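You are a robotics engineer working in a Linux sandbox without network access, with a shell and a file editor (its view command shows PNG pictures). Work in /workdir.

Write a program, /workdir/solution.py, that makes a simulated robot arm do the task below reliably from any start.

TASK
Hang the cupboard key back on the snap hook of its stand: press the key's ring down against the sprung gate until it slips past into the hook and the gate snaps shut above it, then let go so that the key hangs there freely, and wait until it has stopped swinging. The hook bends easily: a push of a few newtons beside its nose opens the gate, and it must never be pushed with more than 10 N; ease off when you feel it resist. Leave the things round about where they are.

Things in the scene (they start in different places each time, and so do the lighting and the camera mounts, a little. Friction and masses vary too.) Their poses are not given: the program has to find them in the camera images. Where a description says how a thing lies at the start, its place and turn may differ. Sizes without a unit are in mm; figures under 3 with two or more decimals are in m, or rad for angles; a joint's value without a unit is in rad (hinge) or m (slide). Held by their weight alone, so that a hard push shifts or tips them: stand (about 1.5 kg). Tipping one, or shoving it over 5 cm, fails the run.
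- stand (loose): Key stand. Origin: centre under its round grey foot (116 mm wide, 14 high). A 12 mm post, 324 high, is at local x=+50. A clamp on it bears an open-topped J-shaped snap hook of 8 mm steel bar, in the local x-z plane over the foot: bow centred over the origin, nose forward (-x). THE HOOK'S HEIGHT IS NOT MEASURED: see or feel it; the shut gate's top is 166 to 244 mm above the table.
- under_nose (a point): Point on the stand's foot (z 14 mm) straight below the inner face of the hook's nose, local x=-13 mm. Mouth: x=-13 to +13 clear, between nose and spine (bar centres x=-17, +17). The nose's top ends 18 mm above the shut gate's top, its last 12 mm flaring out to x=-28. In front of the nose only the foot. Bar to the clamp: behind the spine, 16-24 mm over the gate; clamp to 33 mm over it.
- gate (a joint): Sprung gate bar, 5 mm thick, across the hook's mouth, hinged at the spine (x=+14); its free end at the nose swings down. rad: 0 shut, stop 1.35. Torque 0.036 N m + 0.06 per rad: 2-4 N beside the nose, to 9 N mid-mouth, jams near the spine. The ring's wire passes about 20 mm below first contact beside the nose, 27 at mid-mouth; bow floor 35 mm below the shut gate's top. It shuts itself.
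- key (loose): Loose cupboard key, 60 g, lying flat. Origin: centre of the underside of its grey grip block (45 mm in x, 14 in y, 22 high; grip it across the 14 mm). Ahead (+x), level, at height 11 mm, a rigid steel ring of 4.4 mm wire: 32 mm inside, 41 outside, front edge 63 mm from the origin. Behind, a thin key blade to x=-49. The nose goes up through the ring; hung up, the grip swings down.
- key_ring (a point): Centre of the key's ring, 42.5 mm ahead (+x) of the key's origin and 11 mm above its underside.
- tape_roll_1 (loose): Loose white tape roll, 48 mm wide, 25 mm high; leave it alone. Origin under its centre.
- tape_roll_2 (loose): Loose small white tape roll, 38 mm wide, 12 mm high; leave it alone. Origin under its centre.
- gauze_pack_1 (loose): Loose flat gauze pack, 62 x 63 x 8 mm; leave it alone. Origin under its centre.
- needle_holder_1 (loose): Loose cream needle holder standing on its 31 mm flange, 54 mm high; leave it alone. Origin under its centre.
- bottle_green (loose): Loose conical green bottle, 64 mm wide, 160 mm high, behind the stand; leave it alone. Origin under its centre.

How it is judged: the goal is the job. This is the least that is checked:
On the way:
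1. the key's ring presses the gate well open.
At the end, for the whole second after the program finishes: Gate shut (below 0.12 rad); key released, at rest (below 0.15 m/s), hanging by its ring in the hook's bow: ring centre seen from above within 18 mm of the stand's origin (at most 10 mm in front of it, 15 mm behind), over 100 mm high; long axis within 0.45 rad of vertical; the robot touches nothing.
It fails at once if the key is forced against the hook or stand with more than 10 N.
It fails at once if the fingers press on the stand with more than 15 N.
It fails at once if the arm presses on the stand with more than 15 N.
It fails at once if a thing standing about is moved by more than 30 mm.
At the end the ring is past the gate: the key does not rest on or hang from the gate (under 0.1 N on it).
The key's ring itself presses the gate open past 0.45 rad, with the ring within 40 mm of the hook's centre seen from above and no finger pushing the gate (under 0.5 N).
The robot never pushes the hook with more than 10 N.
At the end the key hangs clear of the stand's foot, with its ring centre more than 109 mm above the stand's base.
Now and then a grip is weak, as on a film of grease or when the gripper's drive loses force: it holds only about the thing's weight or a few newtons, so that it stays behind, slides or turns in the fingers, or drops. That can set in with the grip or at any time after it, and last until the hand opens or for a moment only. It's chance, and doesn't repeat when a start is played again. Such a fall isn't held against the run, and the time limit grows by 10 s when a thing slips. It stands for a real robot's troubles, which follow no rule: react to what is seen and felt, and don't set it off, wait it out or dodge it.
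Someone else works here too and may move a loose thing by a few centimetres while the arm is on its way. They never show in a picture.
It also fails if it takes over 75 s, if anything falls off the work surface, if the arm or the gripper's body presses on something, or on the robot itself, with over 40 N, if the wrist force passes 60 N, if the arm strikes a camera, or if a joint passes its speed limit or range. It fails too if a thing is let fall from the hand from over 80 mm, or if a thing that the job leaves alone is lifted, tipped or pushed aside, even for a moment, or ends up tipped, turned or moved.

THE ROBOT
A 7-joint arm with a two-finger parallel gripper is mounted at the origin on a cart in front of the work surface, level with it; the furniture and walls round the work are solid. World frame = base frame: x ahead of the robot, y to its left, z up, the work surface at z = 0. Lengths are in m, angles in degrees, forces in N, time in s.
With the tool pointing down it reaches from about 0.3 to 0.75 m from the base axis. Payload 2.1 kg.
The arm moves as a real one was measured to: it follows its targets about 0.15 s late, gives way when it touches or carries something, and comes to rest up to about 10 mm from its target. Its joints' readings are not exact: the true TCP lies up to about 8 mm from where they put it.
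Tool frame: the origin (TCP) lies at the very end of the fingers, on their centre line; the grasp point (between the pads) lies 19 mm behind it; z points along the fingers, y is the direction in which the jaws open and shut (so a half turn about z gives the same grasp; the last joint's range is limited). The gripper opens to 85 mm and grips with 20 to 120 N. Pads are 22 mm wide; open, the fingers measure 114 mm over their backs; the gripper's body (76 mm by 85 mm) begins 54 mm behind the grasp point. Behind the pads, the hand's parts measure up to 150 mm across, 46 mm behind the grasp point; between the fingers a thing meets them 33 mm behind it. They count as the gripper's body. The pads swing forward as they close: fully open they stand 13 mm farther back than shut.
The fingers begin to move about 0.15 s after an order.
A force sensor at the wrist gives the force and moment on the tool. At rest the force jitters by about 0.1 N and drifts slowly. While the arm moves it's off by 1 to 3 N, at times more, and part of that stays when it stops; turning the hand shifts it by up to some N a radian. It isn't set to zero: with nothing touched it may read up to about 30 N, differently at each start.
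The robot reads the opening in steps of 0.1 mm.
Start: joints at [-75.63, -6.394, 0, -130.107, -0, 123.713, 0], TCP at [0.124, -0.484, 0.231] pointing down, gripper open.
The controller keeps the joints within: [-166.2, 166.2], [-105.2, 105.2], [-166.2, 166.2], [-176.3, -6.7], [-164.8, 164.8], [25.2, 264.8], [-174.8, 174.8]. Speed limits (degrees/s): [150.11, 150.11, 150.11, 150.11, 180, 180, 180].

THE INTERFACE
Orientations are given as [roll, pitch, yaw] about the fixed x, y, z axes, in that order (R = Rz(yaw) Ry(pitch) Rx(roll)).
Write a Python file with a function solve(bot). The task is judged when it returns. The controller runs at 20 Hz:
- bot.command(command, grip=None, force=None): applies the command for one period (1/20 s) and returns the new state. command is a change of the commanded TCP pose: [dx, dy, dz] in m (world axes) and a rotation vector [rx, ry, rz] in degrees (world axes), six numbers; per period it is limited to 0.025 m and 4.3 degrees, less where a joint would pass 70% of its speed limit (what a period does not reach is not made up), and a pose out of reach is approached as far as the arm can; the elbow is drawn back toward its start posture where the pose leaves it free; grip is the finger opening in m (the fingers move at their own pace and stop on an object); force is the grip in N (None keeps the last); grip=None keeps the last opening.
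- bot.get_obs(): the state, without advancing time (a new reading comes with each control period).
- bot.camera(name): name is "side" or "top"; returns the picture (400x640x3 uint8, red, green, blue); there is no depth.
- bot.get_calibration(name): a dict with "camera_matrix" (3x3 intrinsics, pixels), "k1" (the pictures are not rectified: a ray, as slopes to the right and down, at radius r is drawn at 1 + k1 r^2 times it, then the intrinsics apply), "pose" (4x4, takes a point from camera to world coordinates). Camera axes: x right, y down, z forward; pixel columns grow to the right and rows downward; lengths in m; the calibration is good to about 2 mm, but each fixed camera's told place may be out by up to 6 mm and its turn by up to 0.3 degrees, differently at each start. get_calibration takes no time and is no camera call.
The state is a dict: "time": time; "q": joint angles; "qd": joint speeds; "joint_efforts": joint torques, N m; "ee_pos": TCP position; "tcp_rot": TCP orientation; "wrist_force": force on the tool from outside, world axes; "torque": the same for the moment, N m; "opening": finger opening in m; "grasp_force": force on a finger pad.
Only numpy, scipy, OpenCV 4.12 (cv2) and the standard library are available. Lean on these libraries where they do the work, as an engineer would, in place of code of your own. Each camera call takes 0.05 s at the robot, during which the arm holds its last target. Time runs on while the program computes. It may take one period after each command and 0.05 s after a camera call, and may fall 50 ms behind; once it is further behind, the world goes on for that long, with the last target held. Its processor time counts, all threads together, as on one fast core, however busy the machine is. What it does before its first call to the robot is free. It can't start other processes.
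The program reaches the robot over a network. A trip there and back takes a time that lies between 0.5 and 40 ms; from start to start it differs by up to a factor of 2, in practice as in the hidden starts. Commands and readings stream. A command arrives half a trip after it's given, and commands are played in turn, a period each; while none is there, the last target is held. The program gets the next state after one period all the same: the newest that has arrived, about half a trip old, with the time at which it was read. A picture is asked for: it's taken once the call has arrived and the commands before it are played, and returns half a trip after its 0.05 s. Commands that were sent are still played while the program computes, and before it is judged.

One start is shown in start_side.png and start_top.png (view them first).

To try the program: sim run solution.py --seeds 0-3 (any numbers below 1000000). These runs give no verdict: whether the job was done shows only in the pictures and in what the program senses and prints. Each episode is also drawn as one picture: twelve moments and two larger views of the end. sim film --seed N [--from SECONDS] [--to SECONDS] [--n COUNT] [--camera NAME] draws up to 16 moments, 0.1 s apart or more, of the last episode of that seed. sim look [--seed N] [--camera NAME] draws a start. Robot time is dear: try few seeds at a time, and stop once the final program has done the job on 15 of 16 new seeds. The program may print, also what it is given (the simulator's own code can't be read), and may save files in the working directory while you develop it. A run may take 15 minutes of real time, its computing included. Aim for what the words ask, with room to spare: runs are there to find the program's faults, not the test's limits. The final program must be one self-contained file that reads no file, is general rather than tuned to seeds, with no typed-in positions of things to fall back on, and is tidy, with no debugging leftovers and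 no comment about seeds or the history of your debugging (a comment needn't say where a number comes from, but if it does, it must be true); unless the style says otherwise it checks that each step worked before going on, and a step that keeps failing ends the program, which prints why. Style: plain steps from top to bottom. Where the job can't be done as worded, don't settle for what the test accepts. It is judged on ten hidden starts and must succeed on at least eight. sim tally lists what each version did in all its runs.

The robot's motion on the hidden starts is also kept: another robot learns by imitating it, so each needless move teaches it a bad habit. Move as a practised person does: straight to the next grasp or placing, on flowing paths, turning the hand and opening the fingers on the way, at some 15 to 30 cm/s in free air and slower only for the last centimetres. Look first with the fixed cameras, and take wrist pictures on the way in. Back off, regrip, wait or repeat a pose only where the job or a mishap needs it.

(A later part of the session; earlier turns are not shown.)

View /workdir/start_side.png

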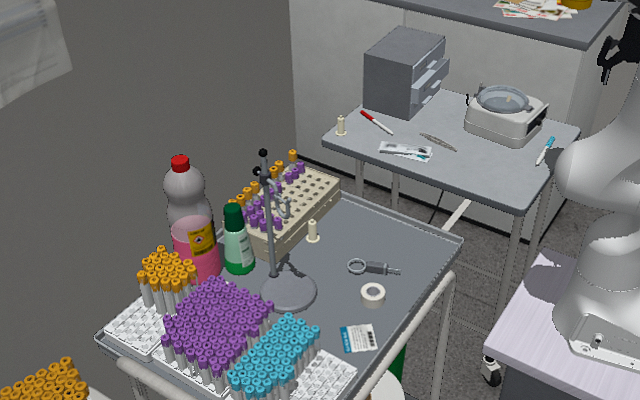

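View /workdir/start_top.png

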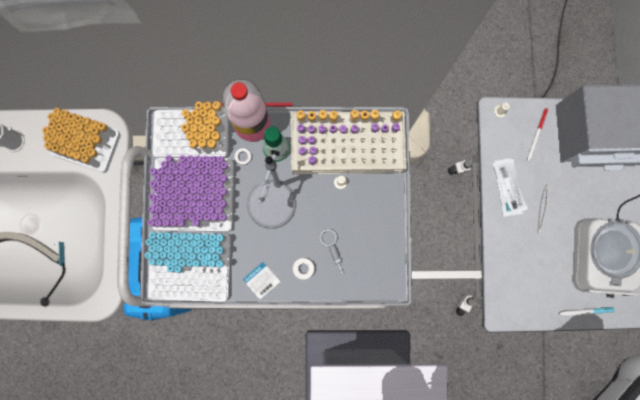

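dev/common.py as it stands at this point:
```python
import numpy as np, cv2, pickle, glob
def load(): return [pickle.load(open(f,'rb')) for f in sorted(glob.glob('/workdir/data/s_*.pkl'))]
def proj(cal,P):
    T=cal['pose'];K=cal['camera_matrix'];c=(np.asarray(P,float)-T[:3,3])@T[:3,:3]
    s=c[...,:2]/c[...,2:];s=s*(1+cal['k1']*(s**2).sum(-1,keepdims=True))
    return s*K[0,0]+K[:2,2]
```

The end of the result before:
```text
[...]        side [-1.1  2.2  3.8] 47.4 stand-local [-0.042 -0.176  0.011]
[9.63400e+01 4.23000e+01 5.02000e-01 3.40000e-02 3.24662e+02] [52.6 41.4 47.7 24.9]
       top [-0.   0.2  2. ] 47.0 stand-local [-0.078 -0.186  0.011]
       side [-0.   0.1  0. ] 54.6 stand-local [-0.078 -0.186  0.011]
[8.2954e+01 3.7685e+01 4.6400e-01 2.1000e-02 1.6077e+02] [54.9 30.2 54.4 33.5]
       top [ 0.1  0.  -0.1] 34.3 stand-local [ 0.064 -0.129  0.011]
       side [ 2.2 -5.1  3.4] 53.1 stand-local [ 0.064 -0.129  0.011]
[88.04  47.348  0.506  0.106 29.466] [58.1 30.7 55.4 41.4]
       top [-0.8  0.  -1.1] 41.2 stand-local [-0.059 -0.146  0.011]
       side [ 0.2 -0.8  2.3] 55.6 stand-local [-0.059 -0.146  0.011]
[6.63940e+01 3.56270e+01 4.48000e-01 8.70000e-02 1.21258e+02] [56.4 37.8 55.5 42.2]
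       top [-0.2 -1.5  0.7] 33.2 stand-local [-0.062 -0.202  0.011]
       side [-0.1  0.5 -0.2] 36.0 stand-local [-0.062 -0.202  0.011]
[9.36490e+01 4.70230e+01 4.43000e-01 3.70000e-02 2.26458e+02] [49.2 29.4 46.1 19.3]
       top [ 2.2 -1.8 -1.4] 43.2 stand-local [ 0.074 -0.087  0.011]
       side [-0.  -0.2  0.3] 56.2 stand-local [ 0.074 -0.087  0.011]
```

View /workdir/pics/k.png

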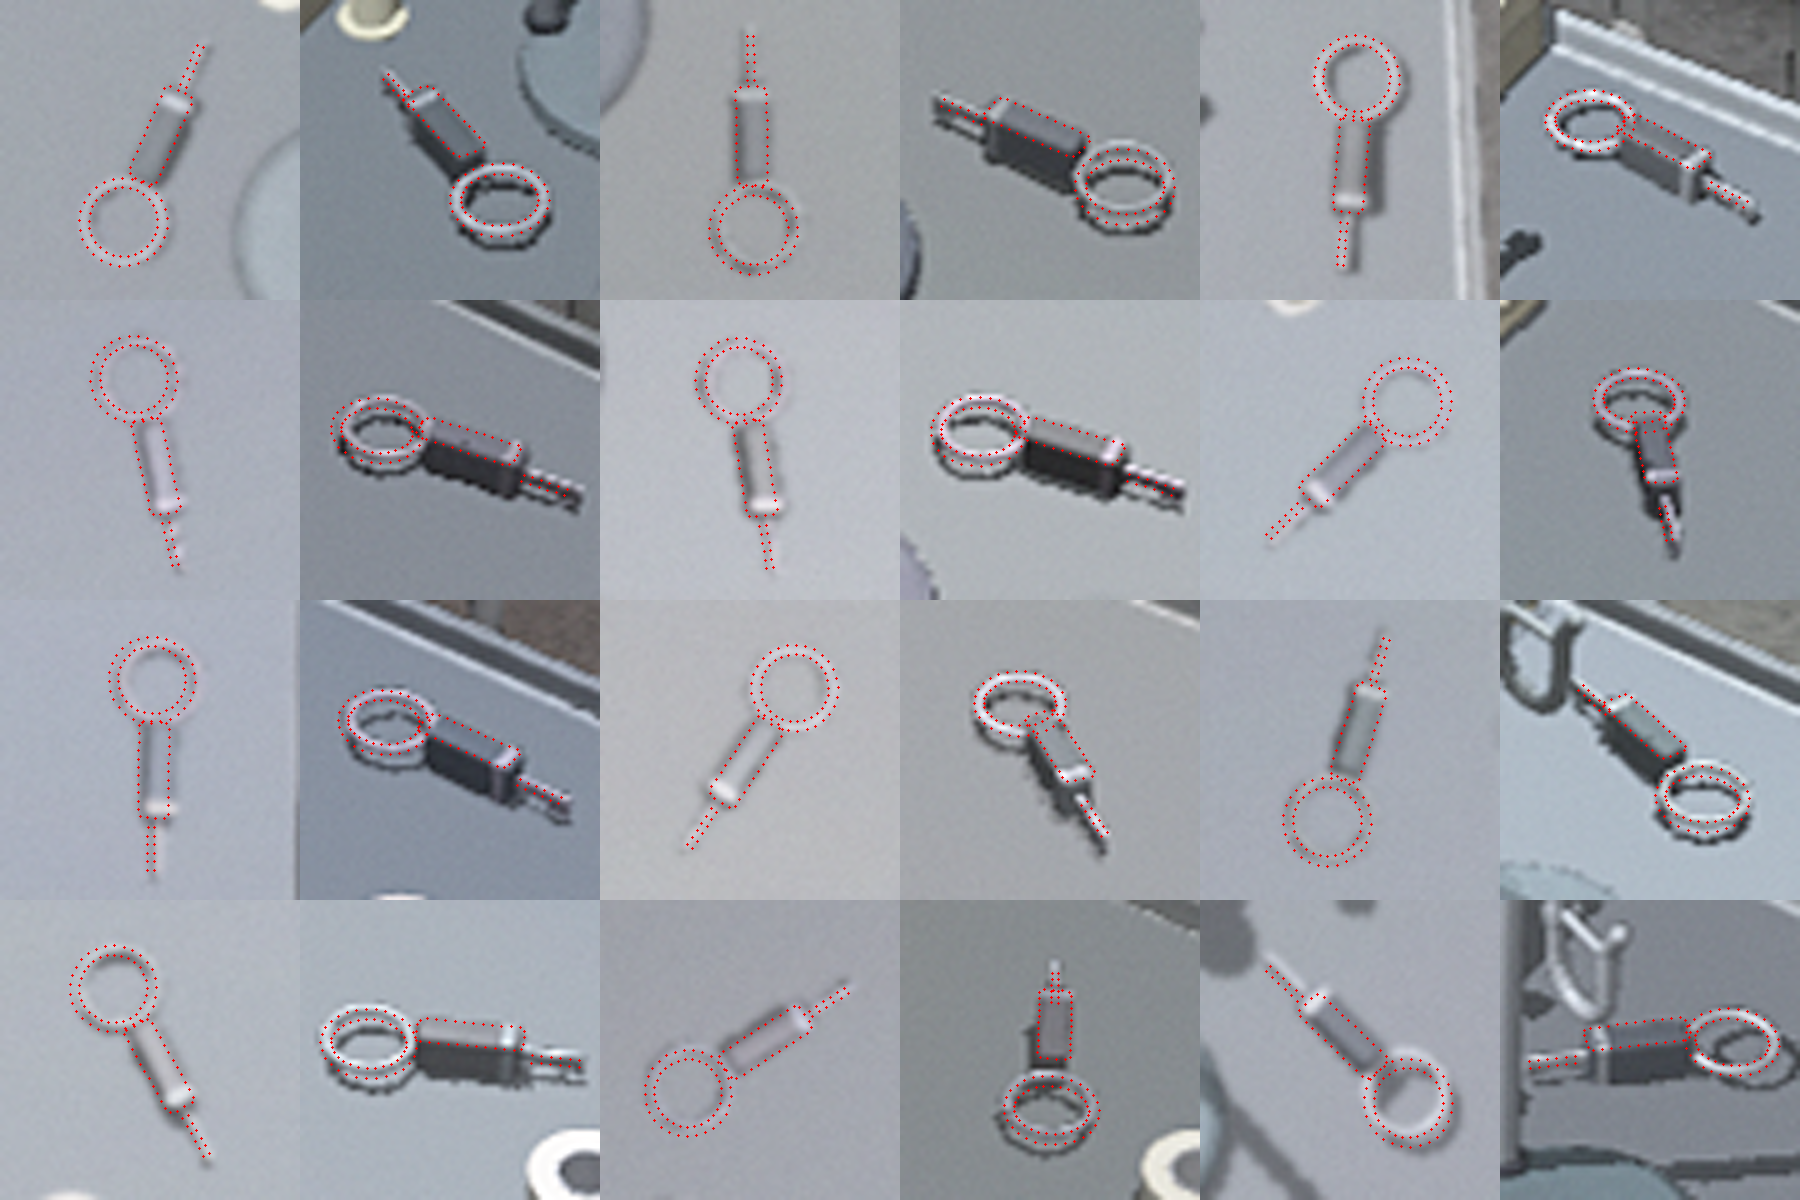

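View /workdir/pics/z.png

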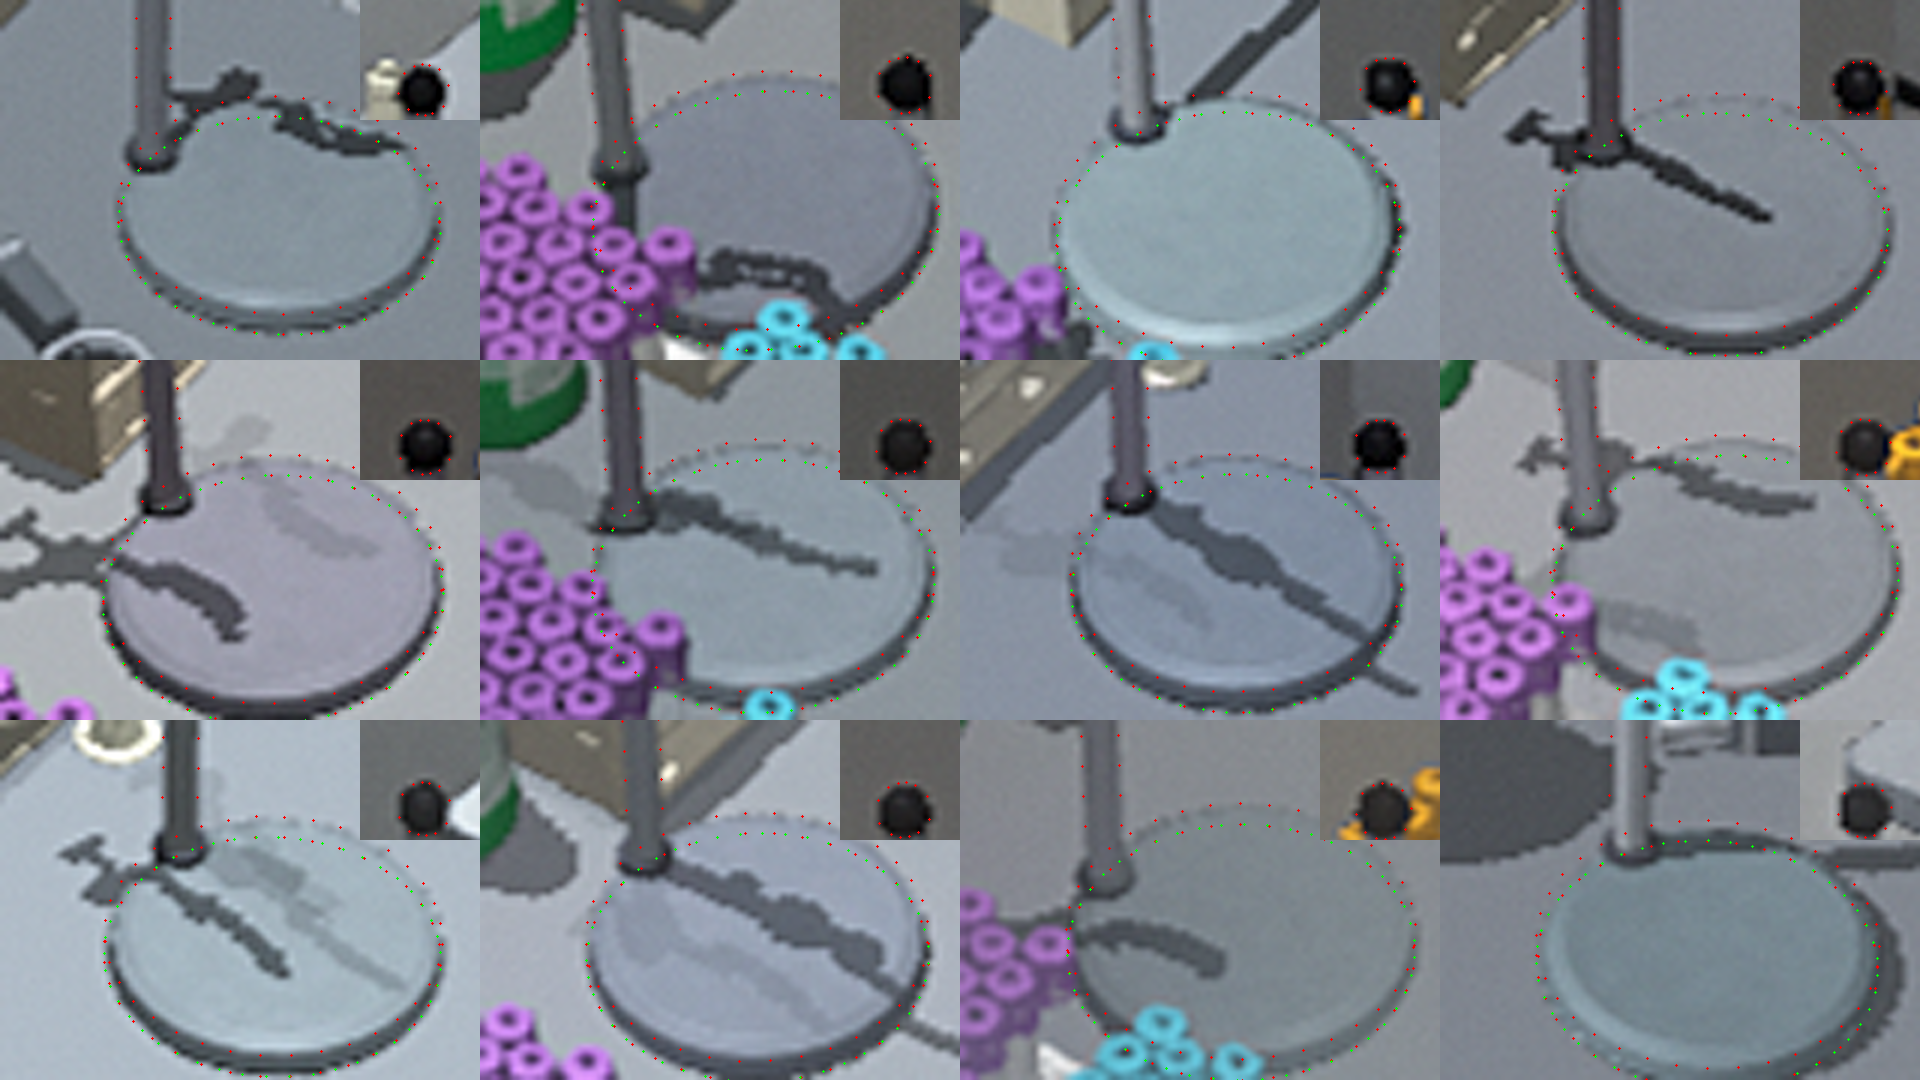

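```bash
cd /workdir/dev; cat > p_vis.py <<'E'
import cv2
import numpy as np
from scipy import ndimage
from scipy.spatial.transform import Rotation

cv2.setNumThreads(1)

MM = 1e-3
PERIOD = 0.05
UP = np.array([0.0, 0.0, 1.0])
WORK_AREA = ((0.30, 0.70), (-0.12, 0.38))  # x and y range that is searched
RING_AHEAD = 42.5 * MM                     # ring centre ahead of the grip block's centre
RING_RADIUS = 18.2 * MM                    # to the middle of the wire
RING_HEIGHT = 11 * MM


def turn(axis, degrees):
    return Rotation.from_euler(axis, degrees, degrees=True).as_matrix()


def wrap(degrees):
    return (degrees + 180) % 360 - 180


# ------------------------------------------------------------------ models of the things
# A model has one row per sample, in the thing's own frame: point (3), direction of the
# outline there (3), distance of the outline beside the point, and how much it counts
# to find there an edge along that direction, brightness, and clutter.

def samples(path, step):
    """Evenly spaced points (m) and directions along a polyline given in mm."""
    path = np.asarray(path, float)
    along = np.r_[0, np.cumsum(np.linalg.norm(np.diff(path, axis=0), axis=1))]
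    stops = np.linspace(0, along[-1], max(2, round(along[-1] / step) + 1))
    ends = np.stack([np.interp(stops, along, column) for column in path.T], 1)
    way = np.diff(ends, axis=0)
    return np.c_[(ends[1:] + ends[:-1]) / 2 * MM, way / np.linalg.norm(way, axis=1, keepdims=True)]


def line(path, step=4, beside=0, edge=0, bright=0, clutter=0):
    rows = samples(path, step)
    return np.c_[rows, np.tile([beside * MM, edge, bright, clutter], (len(rows), 1))]


def bar(path, radius, step=4, bright=0):
    """A round bar: an edge on either flank, and a bright or dark middle."""
    flanks = [line(path, step, beside=side * radius, edge=1) for side in (1, -1)]
    return np.vstack(flanks + ([line(path, step, bright=bright)] if bright else []))


def circle(centre, radius, start=0, stop=360, plane=(0, 1)):
    angles = np.radians(np.linspace(start, stop, 49))
    points = np.tile(np.asarray(centre, float), (len(angles), 1))
    points[:, plane] += radius * np.c_[np.cos(angles), np.sin(angles)]
    return points


def ball(centre, radius):
    """A black ball: edges all round its outline, and dark just inside it."""
    rim = line(circle(centre, 1), step=0.5, beside=radius, edge=2)
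    inside = line(circle(centre, 1), step=0.5, beside=radius - 3, bright=-2)
    rim[:, :3] = inside[:, :3] = np.array(centre) * MM
    return np.vstack([rim, inside])


def placed(model, position, rotation):
    return np.c_[model[:, :3] @ rotation.T + position, model[:, 3:6] @ rotation.T, model[:, 6:]]


# Stand: origin under the foot's centre. Hook: origin over that, level with the shut gate's top.
FOOT = np.vstack([line(circle((0, 0, z), 58), step=10, edge=0.7) for z in (0, 10)])
POST = np.vstack([bar([(50, 0, 30), (50, 0, 305)], 6, step=14), ball((50, 0, 315), 8)])
HOOK = np.vstack([
    bar([(-25, 0, 15), (-17, 0, 2), *circle((0, 0, -22), 17, 180, 360, (0, 2)), (17, 0, 10), (22, 0, 20)], 4),
    bar([(22, 0, 20), (38, 0, 20)], 4, bright=1),                        # bar to the clamp
    bar([(-12, 0, -2.5), (12, 0, -2.5)], 2.5, bright=1),                 # gate
    bar([(50, 0, 10), (50, 0, 30)], 11),                                 # clamp
    bar([(62, 0, 20), (72, 0, 20)], 3),                                  # its screw
    line(circle((76, 0, 20), 10, plane=(1, 2)), edge=1),                 # and black knob
    line(circle((76, 0, 20), 6, plane=(1, 2)), bright=-1)])

# Key: origin in the ring's centre.
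RING = bar(circle((0, 0, 0), RING_RADIUS / MM), 2.2, bright=1)
KEY = np.vstack([
    RING,
    bar([(-91, 0, 0), (-67, 0, 0)], 1.5, bright=1),                      # blade
    line([(-65, -7, 11), (-20, -7, 11), (-20, 7, 11), (-65, 7, 11), (-65, -7, 11)], edge=1),
    line([(-63, -6, 11), (-63, 6, 11)], bright=2),                       # collar
    line([(-95, -22, 0), (-35, -26, 0), *circle((0, 0, 0), 33, -120, 120), (-35, 26, 0), (-95, 22, 0)],
         step=8, clutter=-0.7)])                                         # bare table round it


def stand_model(stand):
    """stand: x, y, gate height, yaw."""
    x, y, height, yaw = stand
    rotation = turn("z", yaw)
    return np.vstack([placed(FOOT, (x, y, 0), rotation), placed(POST, (x, y, 0), rotation),
                      placed(HOOK, (x, y, height), rotation)])


def lying_key_model(key):
    """key: ring centre x, y, z, and yaw."""
    return placed(KEY, key[:3], turn("z", key[3]))


# ------------------------------------------------------------------ matching them to pictures

class Camera:
    def __init__(self, bot, name):
        calibration = bot.get_calibration(name)
        self.bot, self.name = bot, name
        self.matrix, self.k1 = calibration["camera_matrix"], calibration["k1"]
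        self.axes = calibration["pose"][:3, :3]
        self.place = calibration["pose"][:3, 3].copy()

    def project(self, points):
        """Pixels of world points, and the pixels per metre there."""
        local = (points - self.place) @ self.axes
        slope = local[:, :2] / local[:, 2:]
        slope *= 1 + self.k1 * (slope ** 2).sum(1, keepdims=True)
        return slope * self.matrix[0, 0] + self.matrix[:2, 2], self.matrix[0, 0] / local[:, 2]

    def draw(self, model):
        """Pixel of each sample, and its weights for the four layers of a View."""
        pixels, scale = self.project(model[:, :3])
        way = self.project(model[:, :3] + MM * model[:, 3:6])[0] - pixels
        length = np.linalg.norm(way, axis=1) + 1e-9
        nx, ny = -way[:, 1] / length, way[:, 0] / length
        edge = model[:, 7] * np.minimum(1, 2 * length / (scale * MM))  # little for a bar seen end on
        return (pixels + np.c_[nx, ny] * (model[:, 6] * scale)[:, None],
                np.c_[edge * (nx * nx - ny * ny), edge * 2 * nx * ny, model[:, 8:]])

    def shoot(self):
        return self.bot.camera(self.name)


class View:
    """The part of a picture that shows a box in the world, enlarged twice, as four layers:
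    edge direction (cosine and sine of twice its angle), local brightness, and clutter."""

    def __init__(self, camera, picture, low, high):
        self.camera = camera
        corners = np.stack(np.meshgrid(*zip(low, high)), -1).reshape(-1, 3)
        pixels = camera.project(corners)[0]
        self.corner = np.clip(pixels.min(0) - 12, 0, (600, 360)).astype(int)
        (x0, y0), (x1, y1) = self.corner, np.maximum(pixels.max(0) + 12, self.corner + 24).astype(int)
        big = cv2.resize(picture[y0:y1, x0:x1].astype(np.float32), None, fx=2, fy=2,
                         interpolation=cv2.INTER_CUBIC)
        gx, gy = (cv2.Sobel(big, -1, dx, 1 - dx, scale=0.25) for dx in (1, 0))
        xx, yy, xy, grey = (cv2.transform(layer, np.full((1, 3), 1 / 3))
                            for layer in (gx * gx, gy * gy, gx * gy, big))
        strength = np.sqrt(xx + yy + 9)
        gain = 1 / (strength * (strength + 10))
        relief = grey - cv2.GaussianBlur(grey, (0, 0), 3.5)
        self.fine = cv2.merge([(xx - yy) * gain, 2 * xy * gain, relief / (np.abs(relief) + 12),
                               (xx + yy) * gain])
        self.coarse = cv2.GaussianBlur(self.fine, (0, 0), 1.4)

    def match(self, pixels, weights, coarse):
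        """Score of each try; pixels is tries x samples x 2."""
        at = pixels.astype(np.float32, copy=False) * 2 + np.float32(0.5 - 2 * self.corner)
        found = cv2.remap(self.coarse if coarse else self.fine, at, None, cv2.INTER_LINEAR)
        return found.reshape(len(at), -1) @ weights.astype(np.float32).ravel()


def sweep(views, model, centre, places):
    """Score of a model, built at centre, when moved to each of the places."""
    total = 0
    for view in views:
        pixels, weights = view.camera.draw(model)
        middle, scale = view.camera.project(np.array([centre]))
        moved, scales = view.camera.project(places)
        shape = (pixels - middle).astype(np.float32)
        tries = np.float32(moved)[:, None] + np.float32(scales / scale)[:, None, None] * shape
        total = total + view.match(tries, weights, True)
    return total


def fit(views, build, start, spans, tries=400):
    """The parameters near start for which build(parameters) matches best, and their score."""
    best, spans = np.array(start, float), np.array(spans, float)
    random = np.random.default_rng(0)
    for stage, width in enumerate((1, 0.45, 0.25, 0.13, 0.07)):
        if stage in (0, 2):  # the pixels move linearly with small changes of the parameters
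            origin = best
            models = [build(origin + step) for step in np.vstack([0 * spans, np.diag(0.1 * spans)])]
            drawn = [[view.camera.draw(model) for model in models] for view in views]
        steps = random.uniform(-width, width, (tries if stage == 0 else 120, len(best)))
        steps[0] = 0
        steps += (best - origin) / np.where(spans, spans, 1)
        scores = 0
        for view, ((pixels, weights), *others) in zip(views, drawn):
            slopes = np.float32([10 * (other - pixels).ravel() for other, _ in others])
            moved = (np.float32(steps) @ slopes + np.float32(pixels.ravel())).reshape(len(steps), -1, 2)
            scores = scores + view.match(moved, weights, stage < 2)
        best = origin + spans * steps[np.argsort(-scores)[:1 if stage < 2 else 4]].mean(0)
    return best, scores.max()


def peaks(views, model, area, height, count):
    """The best separate places for a round model within an x and y range."""
    grid = np.stack(np.meshgrid(np.arange(*area[0], 3 * MM), np.arange(*area[1], 3 * MM), [height]), -1)[:, :, 0]
    places = grid.reshape(-1, 3)
    centre = places.mean(0)
    scores = sweep(views, placed(model, centre, np.eye(3)), centre, places)
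    tops = np.flatnonzero(scores == ndimage.maximum_filter(scores.reshape(grid.shape[:2]), 5).ravel())
    return places[tops[np.argsort(-scores[tops])[:count]]]


def best_turn(views, build, places, yaws):
    """The place and yaw at which build(place, yaw) matches best."""
    centre = places.mean(0)
    scores = np.array([sweep(views, build(centre, yaw), centre, places) for yaw in yaws])
    i, j = np.unravel_index(scores.argmax(), scores.shape)
    return places[j], yaws[i]


def find_stand(top, side):
    """Finds the stand, and shifts the side camera so that both cameras agree on it."""
    feet = peaks([top], FOOT, WORK_AREA, 0, 4)
    foot, yaw = best_turn([top], lambda at, yaw: stand_model((*at[:2], 0.205, yaw)), feet, np.arange(-90, 90, 4))
    stand, _ = fit([top], stand_model, (*foot[:2], 0.205, yaw), (6 * MM, 6 * MM, 40 * MM, 6), 800)

    across = side.camera.axes[:, :2]
    upright = placed(np.vstack([FOOT, POST]), (*stand[:2], 0), turn("z", stand[3]))
    shift, _ = fit([side], lambda s: placed(upright, across @ s, np.eye(3)), (0, 0), (30 * MM, 30 * MM), 2000)
    side.camera.place -= across @ shift
    stand, _ = fit([side], stand_model, (*stand[:2], 0.205, stand[3]), (0, 0, 45 * MM, 0), 200)
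    stand, _ = fit([top], stand_model, stand, (4 * MM, 4 * MM, 0, 5))
    (*shift, stand[2]), _ = fit(
        [side], lambda p: placed(stand_model((*stand[:2], p[2], stand[3])), across @ p[:2], np.eye(3)),
        (0, 0, stand[2]), (5 * MM, 5 * MM, 5 * MM))
    side.camera.place -= across @ shift
    return fit([top, side], stand_model, stand, (2 * MM, 2 * MM, 2 * MM, 4))


def find_key(views, area):
    rings = peaks(views, RING, area, RING_HEIGHT, 12)
    ring, yaw = best_turn(views, lambda at, yaw: lying_key_model((*at, yaw)), rings, np.arange(0, 360, 6))
    return fit(views, lying_key_model, (*ring, yaw), (4 * MM, 4 * MM, 0, 6), 200)
E
cat > t3.py <<'E'
from common import load
from p_vis import *
import time
class B:
    def __init__(s,d):s.d=d
    def get_calibration(s,n):return s.d[n+'_cal']
np.set_printoptions(suppress=True,precision=4,linewidth=160)
for d in load():
    for k in (0,1):
        t=time.time()
        C=[Camera(B(d),n) for n in('top','side')];lo,hi=np.r_[np.array(WORK_AREA)[:,0],0],np.r_[np.array(WORK_AREA)[:,1],.33]
        V=[View(c,d[c.name][k],lo,hi) for c in C]
        st,s=find_stand(*V);t1=time.time();key,ks=find_key(V,WORK_AREA);t2=time.time()
        a=((key[0]-.07,key[0]+.07),(key[1]-.07,key[1]+.07))
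        k1,s1=find_key(V[1:],a);t3=time.time();k0,s0=find_key(V[:1],a)
        print(st,round(s),((C[1].place-d['side_cal']['pose'][:3,3])@C[1].axes*1e3).round(1)[:2],key,round(ks),((k1-key)*[1e3,1e3,0,1]).round(1),round(s1),((k0-key)*[1e3,1e3,0,1]).round(1),round(s0),np.round([t1-t,t2-t1,t3-t2],2))
E
OMP_NUM_THREADS=1 python3 t3.py
```

```text
[ 0.6665  0.1329  0.2417 94.7431] 54 [-2.5 14.5] [  0.4483   0.1919   0.011  155.8377] 78 [ 0.1  0.1  0.  -0.1] 80 [ 19.4 -26.9   0.    0.4] 66 [0.93 0.63 0.05]
[ 0.6725  0.1348  0.1824 89.4014] 51 [-4.6 26.1] [  0.4411   0.2066   0.011  155.8567] 79 [-0.  0.  0.  0.] 81 [-63.3 -25.9   0.  128. ] 52 [0.3  0.2  0.04]
[ 0.5173  0.2761  0.1918 20.5639] 209 [-3.1  5.7] [  0.4208   0.1685   0.011  182.8567] 90 [-57.5 -57.9   0.   28.3] 52 [-70.  -42.3   0.   47.7] 46 [0.22 0.19 0.04]
[ 0.5174  0.2759  0.1916 20.7567] 207 [-3.2  5.6] [  0.4208   0.1685   0.011  182.7978] 88 [-57.7 -57.5   0.   28. ] 54 [-69.9 -42.3   0.   47.7] 46 [0.22 0.19 0.04]
[  0.5052   0.2487   0.2113 -18.011 ] 227 [ 4.6 -3.3] [  0.5564  -0.014    0.011  353.6859] 128 [-0.2  1.2  0.  -1. ] 77 [-0.2 -1.5  0.   0.7] 68 [0.25 0.21 0.04]
[  0.5052   0.2491   0.2112 -18.1873] 227 [ 4.4 -3.2] [  0.5564  -0.014    0.011  353.6437] 125 [-0.1  1.4  0.  -1. ] 77 [-0.1 -1.6  0.   0.9] 68 [0.21 0.19 0.04]
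[0.4875 0.19   0.1729 3.6917] 231 [2.4 2.5] [0.4982 0.0279 0.011  5.1348] 105 [-0.2 -0.6  0.   2.3] 70 [0.3 0.5 0.  6. ] 42 [0.21 0.19 0.04]
[0.4876 0.19   0.1729 3.7168] 229 [2.2 2.5] [0.4982 0.0279 0.011  5.0497] 106 [ 0.1 -0.7  0.  -0.7] 70 [0.3 0.4 0.  5.9] 42 [0.22 0.25 0.04]
[ 0.5138  0.2164  0.1704 -9.6838] 223 [1.4 0.9] [0.504  0.0901 0.011  7.2089] 113 [-0.  -0.3  0.  -2.4] 70 [-0.6  0.1  0.   0.4] 45 [0.23 0.19 0.04]
[ 0.514   0.2165  0.1705 -9.3682] 225 [1.  0.9] [0.5041 0.0901 0.011  7.3118] 111 [ 0.2  0.1  0.  -0.4] 69 [-0.9  0.1  0.   0.5] 46 [0.22 0.19 0.04]
[ 0.5214  0.261   0.1746 14.2811] 194 [ 3.9 -1. ] [  0.515    0.0407   0.011  314.3129] 98 [ 1.1 -0.8  0.   0.3] 66 [-1.1  0.3  0.  -0.6] 40 [0.22 0.2  0.04]
[ 0.5246  0.2623  0.1894 46.0046] 112 [-4.7 14.9] [  0.3608   0.122    0.011  194.06  ] 63 [ 4.7  5.6  0.  -2.6] 49 [  3.4  -6.6   0.  -27. ] 37 [0.23 0.19 0.04]
[ 0.4908  0.1703  0.2428 -6.563 ] 221 [2.4 0.7] [ 0.4688 -0.0023  0.011  -0.441 ] 117 [-0.7  1.2  0.  -1.2] 77 [ 0.6 -0.8  0.   0.2] 58 [0.21 0.19 0.04]
[ 0.4905  0.1702  0.2435 -5.8169] 221 [2.5 0.7] [ 0.4688 -0.0025  0.011  -0.1054] 117 [-0.8  1.4  0.  -1.7] 78 [ 0.5 -0.6  0.  -0.1] 59 [0.22 0.19 0.04]
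[ 0.5007  0.2575  0.2341 13.3223] 226 [-3.5  5.9] [  0.5018   0.0334   0.011  324.9236] 134 [-0.1 -0.7  0.  -0.5] 83 [ 0.4  0.4  0.  -1.1] 59 [0.22 0.2  0.04]
[ 0.5006  0.2575  0.2341 13.3204] 226 [-3.3  5.9] [  0.5016   0.0332   0.011  324.9249] 133 [-0.1 -0.6  0.  -0.5] 83 [ 0.5  0.7  0.  -1. ] 59 [0.22 0.2  0.04]
[  0.4716   0.147    0.1888 -12.7749] 230 [ 1.6 -0.7] [  0.4659   0.0172   0.011  162.5715] 95 [-0.3  0.1  0.   1. ] 63 [-2.4  2.6  0.  -1.1] 28 [0.22 0.19 0.04]
[  0.4717   0.147    0.1884 -12.7597] 231 [ 1.5 -0.7] [  0.4659   0.0172   0.011  162.5467] 97 [-0.4  0.1  0.   1.1] 63 [ 0.5 -0.2  0.   0.1] 37 [0.24 0.25 0.04]
[ 0.5349  0.2275  0.2262 23.8535] 116 [-11.7   0.7] [  0.3877   0.1307   0.011  182.195 ] 81 [-1.   2.9  0.  -2.4] 52 [  -7.    -6.7    0.  -101.3] 42 [0.22 0.23 0.04]
[ 0.5361  0.2287  0.2055 -2.2546] 217 [ -2.2 -11.4] [ 0.5091  0.104   0.011  28.7636] 133 [0.6 0.6 0.  0.1] 73 [-0.3 -0.5  0.  -0.3] 64 [0.23 0.2  0.04]
[ 0.4895  0.261   0.1779 57.4426] 120 [ 1.4 18.8] [  0.6416   0.3249   0.011  128.8795] 47 [-24.1   7.6   0.   13.9] 19 [  0.1  -1.    0.  200.6] 55 [0.21 0.19 0.04]
[  0.6774   0.154    0.1777 -82.6596] 62 [ -2.  -23.4] [  0.376    0.0973   0.011  181.4817] 53 [ 22.  -33.2   0.  -12.4] 47 [-1.7  1.4  0.   0.8] 44 [0.22 0.19 0.04]
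[  0.4372   0.178    0.1768 -21.5994] 238 [14.6  7.7] [  0.4494   0.0383   0.011  225.5066] 119 [0.7 0.2 0.  1.2] 63 [-1.4 -1.   0.  -0.4] 67 [0.24 0.19 0.04]
[  0.437    0.1777   0.1768 -21.3449] 236 [14.9  7.8] [  0.4493   0.0381   0.011  225.6595] 122 [0.5 0.2 0.  0.9] 63 [-1.3 -0.8  0.  -0.4] 68 [0.22 0.51 0.04]
```

```bash
cd /workdir/dev; cat > t4.py <<'E'
from common import load,pickle
from p_vis import *
class B:
    def __init__(s,d):s.d=d
    def get_calibration(s,n):return s.d[n+'_cal']
np.set_printoptions(suppress=True,precision=3,linewidth=160)
res=pickle.load(open('st.pkl','rb'))
for d,q in zip(load(),res):
        C=[Camera(B(d),n) for n in('top','side')];lo,hi=np.r_[np.array(WORK_AREA)[:,0],0],np.r_[np.array(WORK_AREA)[:,1],.33]
        V=[View(c,d[c.name][0],lo,hi) for c in C]
        f=peaks(V[:1],FOOT,WORK_AREA,0,4);c=f.mean(0)
        print(q[:4],f[0],sweep(V[:1],placed(FOOT,c,np.eye(3)),c,f))
        for nm,m in(('post',lambda y:placed(POST,f[0],turn('z',y))),('all',lambda y:stand_model((*f[0,:2],.205,y)))):
          ys=np.arange(-60,60,3);s=np.array([sweep(V[:1],m(y),f[0],f[:1])[0] for y in ys]);print('   ',nm,ys[s.argmax()],s.max(),s[abs(ys-ys[s.argmax()])>12].max())
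E
OMP_NUM_THREADS=1 python3 t4.py
```

```text
[0.46  0.056 7.744 0.217] [0.459 0.057 0.   ] [14.693 12.731 11.833 11.384]
    post 6 30.382988 0.5241269
    all 6 65.029396 17.476887
[ 0.517  0.275 21.565  0.19 ] [0.516 0.276 0.   ] [19.192 11.407 10.791 10.858]
    post 21 26.87645 2.0306935
    all 21 70.724686 27.834427
[  0.505   0.248 -18.012   0.211] [0.504 0.246 0.   ] [19.413 11.623 10.852 10.918]
    post -15 35.39704 2.6067948
    all -15 74.227196 24.243229
[0.487 0.19  3.576 0.173] [0.486 0.189 0.   ] [20.559  9.72   9.204  9.274]
    post 6 21.7271 0.18498963
    all 6 71.89161 35.537956
[ 0.514  0.216 -9.898  0.169] [0.513 0.216 0.   ] [22.678 13.506 11.755 11.135]
    post -9 24.601503 2.8479395
    all -9 63.969856 35.946968
[ 0.521  0.262 15.867  0.174] [0.522 0.261 0.   ] [17.579 11.115 10.531  9.875]
    post 15 30.81366 1.5830756
    all 15 67.09879 25.681932
[ 0.491  0.17  -7.391  0.243] [0.492 0.168 0.   ] [19.075 10.556 10.484 10.432]
    post -3 26.241796 4.2732286
    all -3 59.015453 33.0689
[ 0.501  0.258 13.117  0.234] [0.501 0.258 0.   ] [23.538 14.164 10.049 10.023]
    post 12 31.35997 7.014031
    all 12 72.58983 29.41268
[  0.472   0.147 -13.626   0.189] [0.471 0.147 0.   ] [20.365 10.491 10.45  10.004]
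    post -12 23.5477 4.162618
    all -12 73.25498 34.935715
[ 0.535  0.229 -2.445  0.205] [0.534 0.228 0.   ] [21.256  9.872  9.489  9.612]
    post 0 19.559702 7.9845777
    all -3 66.794334 40.748936
[ 0.49   0.261 11.945  0.169] [0.489 0.261 0.   ] [16.529 13.244 10.986 10.335]
    post 12 26.413803 10.848178
    all 12 60.591084 36.34848
[  0.434   0.175 -20.683   0.176] [0.432 0.174 0.   ] [16.993 10.69   9.895  9.518]
    post -15 14.304332 -0.28100517
    all -15 54.48228 23.761343
```

```bash
cd /workdir/dev; python3 - <<'E'
s=open('p_vis.py').read()
s=s.replace('''    """The place and yaw at which build(place, yaw) matches best."""''','''    """The best score of build(place, yaw), with its place and yaw."""''').replace("return places[j], yaws[i]","return scores[i, j], places[j], yaws[i]")
s=s.replace('''    feet = peaks([top], FOOT, WORK_AREA, 0, 4)
    foot, yaw = best_turn([top], lambda at, yaw: stand_model((*at[:2], 0.205, yaw)), feet, np.arange(-90, 90, 4))
''','''    _, foot, yaw = max((best_turn([top], lambda at, yaw: stand_model((*at[:2], 0.205, yaw)),
                                  foot[None], np.arange(-80, 81, 4))
                        for foot in peaks([top], FOOT, WORK_AREA, 0, 4)), key=lambda found: found[0])
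''')
s=s.replace("    ring, yaw = best_turn","    _, ring, yaw = best_turn")
s=s.replace('''RING = bar(circle((0, 0, 0), RING_RADIUS / MM), 2.2, bright=1)
KEY = np.vstack([
    RING,''','''RING = bar(circle((0, 0, 0), RING_RADIUS / MM), 2.2, bright=1)
LONE_RING = np.vstack([bar(circle((0, 0, 0), RING_RADIUS / MM), 2.2, step=7, bright=1),
                       line(circle((0, 0, 0), 33), step=17, clutter=-1.5)])
KEY = np.vstack([
    RING,''').replace("peaks(views, RING, area, RING_HEIGHT, 12)","peaks(views, LONE_RING, area, RING_HEIGHT, 12)")
open('p_vis.py','w').write(s)
E
OMP_NUM_THREADS=1 python3 t3.py
```

```text
[0.4602 0.0559 0.2173 8.0008] 220 [-3.4 -9.7] [  0.4675   0.1646   0.011  156.159 ] 143 [ 0.1 -0.6  0.   0. ] 81 [0.3 0.3 0.  0.1] 66 [0.87 0.28 0.07]
[0.4602 0.0557 0.2169 8.2421] 219 [-3.3 -9.7] [  0.4675   0.1646   0.011  156.0809] 143 [ 0.2 -0.7  0.  -0. ] 81 [0.1 0.4 0.  0.2] 65 [0.43 0.16 0.04]
[ 0.5172  0.276   0.1917 20.4277] 209 [-2.9  5.6] [  0.4207   0.1681   0.011  183.3163] 90 [-57.4 -58.    0.   28.2] 52 [-70.  -41.9   0.   47.3] 46 [0.28 0.16 0.04]
[ 0.5174  0.2758  0.1916 20.8807] 207 [-3.   5.6] [  0.4207   0.168    0.011  183.4143] 90 [-57.7 -57.2   0.   27.4] 54 [-69.7 -41.9   0.   47.3] 46 [0.27 0.15 0.03]
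[  0.5052   0.2485   0.2109 -17.6833] 228 [ 4.8 -3.3] [  0.5563  -0.014    0.011  353.6748] 128 [-0.3  1.2  0.  -1. ] 77 [-0.1 -1.5  0.   0.7] 68 [0.29 0.16 0.03]
[  0.5052   0.249    0.2111 -18.0681] 228 [ 4.4 -3.3] [  0.5565  -0.0139   0.011  353.6934] 126 [-0.1  1.3  0.  -1. ] 77 [-0.2 -1.7  0.   0.8] 68 [0.26 0.16 0.03]
[0.4875 0.1901 0.1729 3.6259] 231 [2.4 2.6] [0.4982 0.0279 0.011  5.1348] 106 [-0.1 -0.7  0.  -0.6] 69 [0.3 0.5 0.  6. ] 42 [0.25 0.15 0.04]
[0.4876 0.19   0.1728 3.7682] 229 [2.2 2.6] [0.4982 0.028  0.011  5.0542] 106 [ 0.  -0.7  0.  -0.7] 70 [0.2 0.3 0.  5.9] 42 [0.3  0.15 0.04]
[ 0.5139  0.2164  0.1705 -9.9588] 223 [1.4 0.7] [0.5041 0.0898 0.011  7.0059] 113 [-0.  -0.3  0.  -2.1] 70 [-0.7  0.4  0.   0.5] 45 [0.26 0.16 0.03]
[ 0.514   0.2165  0.1704 -9.4107] 225 [1.1 0.9] [0.5042 0.0902 0.011  7.2315] 111 [ 0.1 -0.3  0.  -2.6] 70 [-0.8 -0.1  0.   0.5] 46 [0.28 0.16 0.04]
[ 0.5214  0.2611  0.1743 14.1331] 194 [ 3.9 -1. ] [  0.515    0.0408   0.011  314.3173] 98 [ 1.2 -0.9  0.   0.3] 66 [-1.   0.3  0.  -0.6] 40 [0.26 0.16 0.03]
[ 0.521   0.2613  0.1739 14.6674] 198 [ 3.8 -0.1] [  0.5148   0.0412   0.011  314.1381] 103 [ 0.6 -0.1  0.   0.4] 66 [-0.7 -0.3  0.  -0.6] 41 [0.27 0.16 0.04]
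[ 0.4908  0.1702  0.2428 -6.4133] 221 [2.4 0.7] [ 0.4688 -0.0024  0.011  -0.4589] 117 [-0.7  1.4  0.  -1.2] 77 [ 0.5 -0.7  0.   0.4] 58 [0.27 0.16 0.03]
[ 0.4906  0.1701  0.2437 -6.0474] 221 [2.6 0.5] [ 0.4688 -0.0025  0.011  -0.0604] 121 [-0.7  1.1  0.  -3. ] 78 [ 0.5 -0.6  0.  -0.1] 59 [0.27 0.16 0.04]
[ 0.5007  0.2576  0.234  13.3176] 226 [-3.5  6.1] [  0.5017   0.0334   0.011  324.6229] 134 [-0.2 -0.5  0.  -0.2] 83 [ 0.5  0.4  0.  -0.8] 59 [0.26 0.16 0.03]
[ 0.5006  0.2575  0.2341 13.3377] 226 [-3.4  5.9] [  0.5016   0.0332   0.011  324.8463] 133 [-0.1 -0.5  0.  -0.4] 83 [ 0.5  0.7  0.  -1. ] 59 [0.27 0.16 0.04]
[  0.4716   0.1469   0.1886 -12.6939] 230 [ 1.6 -0.8] [  0.4659   0.0171   0.011  162.6222] 95 [-0.3 -0.   0.   1. ] 63 [-2.6  2.5  0.  -0.9] 28 [0.26 0.17 0.04]
[  0.4717   0.147    0.1885 -12.7653] 231 [ 1.4 -0.8] [  0.466    0.0172   0.011  162.637 ] 97 [-0.3  0.1  0.   0.9] 63 [-2.7  0.7  0.   0.4] 27 [0.26 0.16 0.03]
[ 0.5354  0.2284  0.2059 -1.6077] 220 [ -1.9 -11. ] [ 0.5086  0.1042  0.011  28.9054] 132 [ 0.3  0.5  0.  -0.1] 73 [ 0.1 -0.8  0.  -0.4] 64 [0.26 0.16 0.03]
[ 0.5356  0.2281  0.2057 -1.3328] 220 [ -1.8 -11. ] [ 0.5087  0.1042  0.011  29.0157] 132 [ 0.2  0.6  0.  -0.1] 73 [ 0.  -0.7  0.  -0.4] 64 [0.27 0.16 0.03]
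[ 0.4898  0.2613  0.1701 11.4982] 195 [ 3.  -4.4] [  0.3756   0.0882   0.011  164.7676] 67 [ 6.3 -4.4  0.   4.8] 50 [-1.  10.6  0.  23.7] 43 [0.27 0.16 0.03]
[ 0.4898  0.2614  0.1694 11.5357] 192 [ 3.  -3.8] [  0.3755   0.0889   0.011  165.1774] 71 [ 5.8 -4.1  0.   4.1] 50 [-1.2  9.9  0.  17. ] 44 [0.26 0.16 0.03]
[  0.4374   0.1779   0.1767 -21.5523] 239 [14.4  7.7] [  0.4494   0.0382   0.011  225.4933] 118 [0.9 0.3 0.  1.1] 62 [-1.4 -0.9  0.  -0.3] 67 [0.27 0.16 0.03]
[  0.4371   0.1776   0.1767 -21.333 ] 236 [15.   7.7] [  0.4493   0.038    0.011  225.7327] 123 [0.5 0.2 0.  0.8] 63 [-1.3 -0.8  0.  -0.4] 68 [0.26 0.16 0.03]
```

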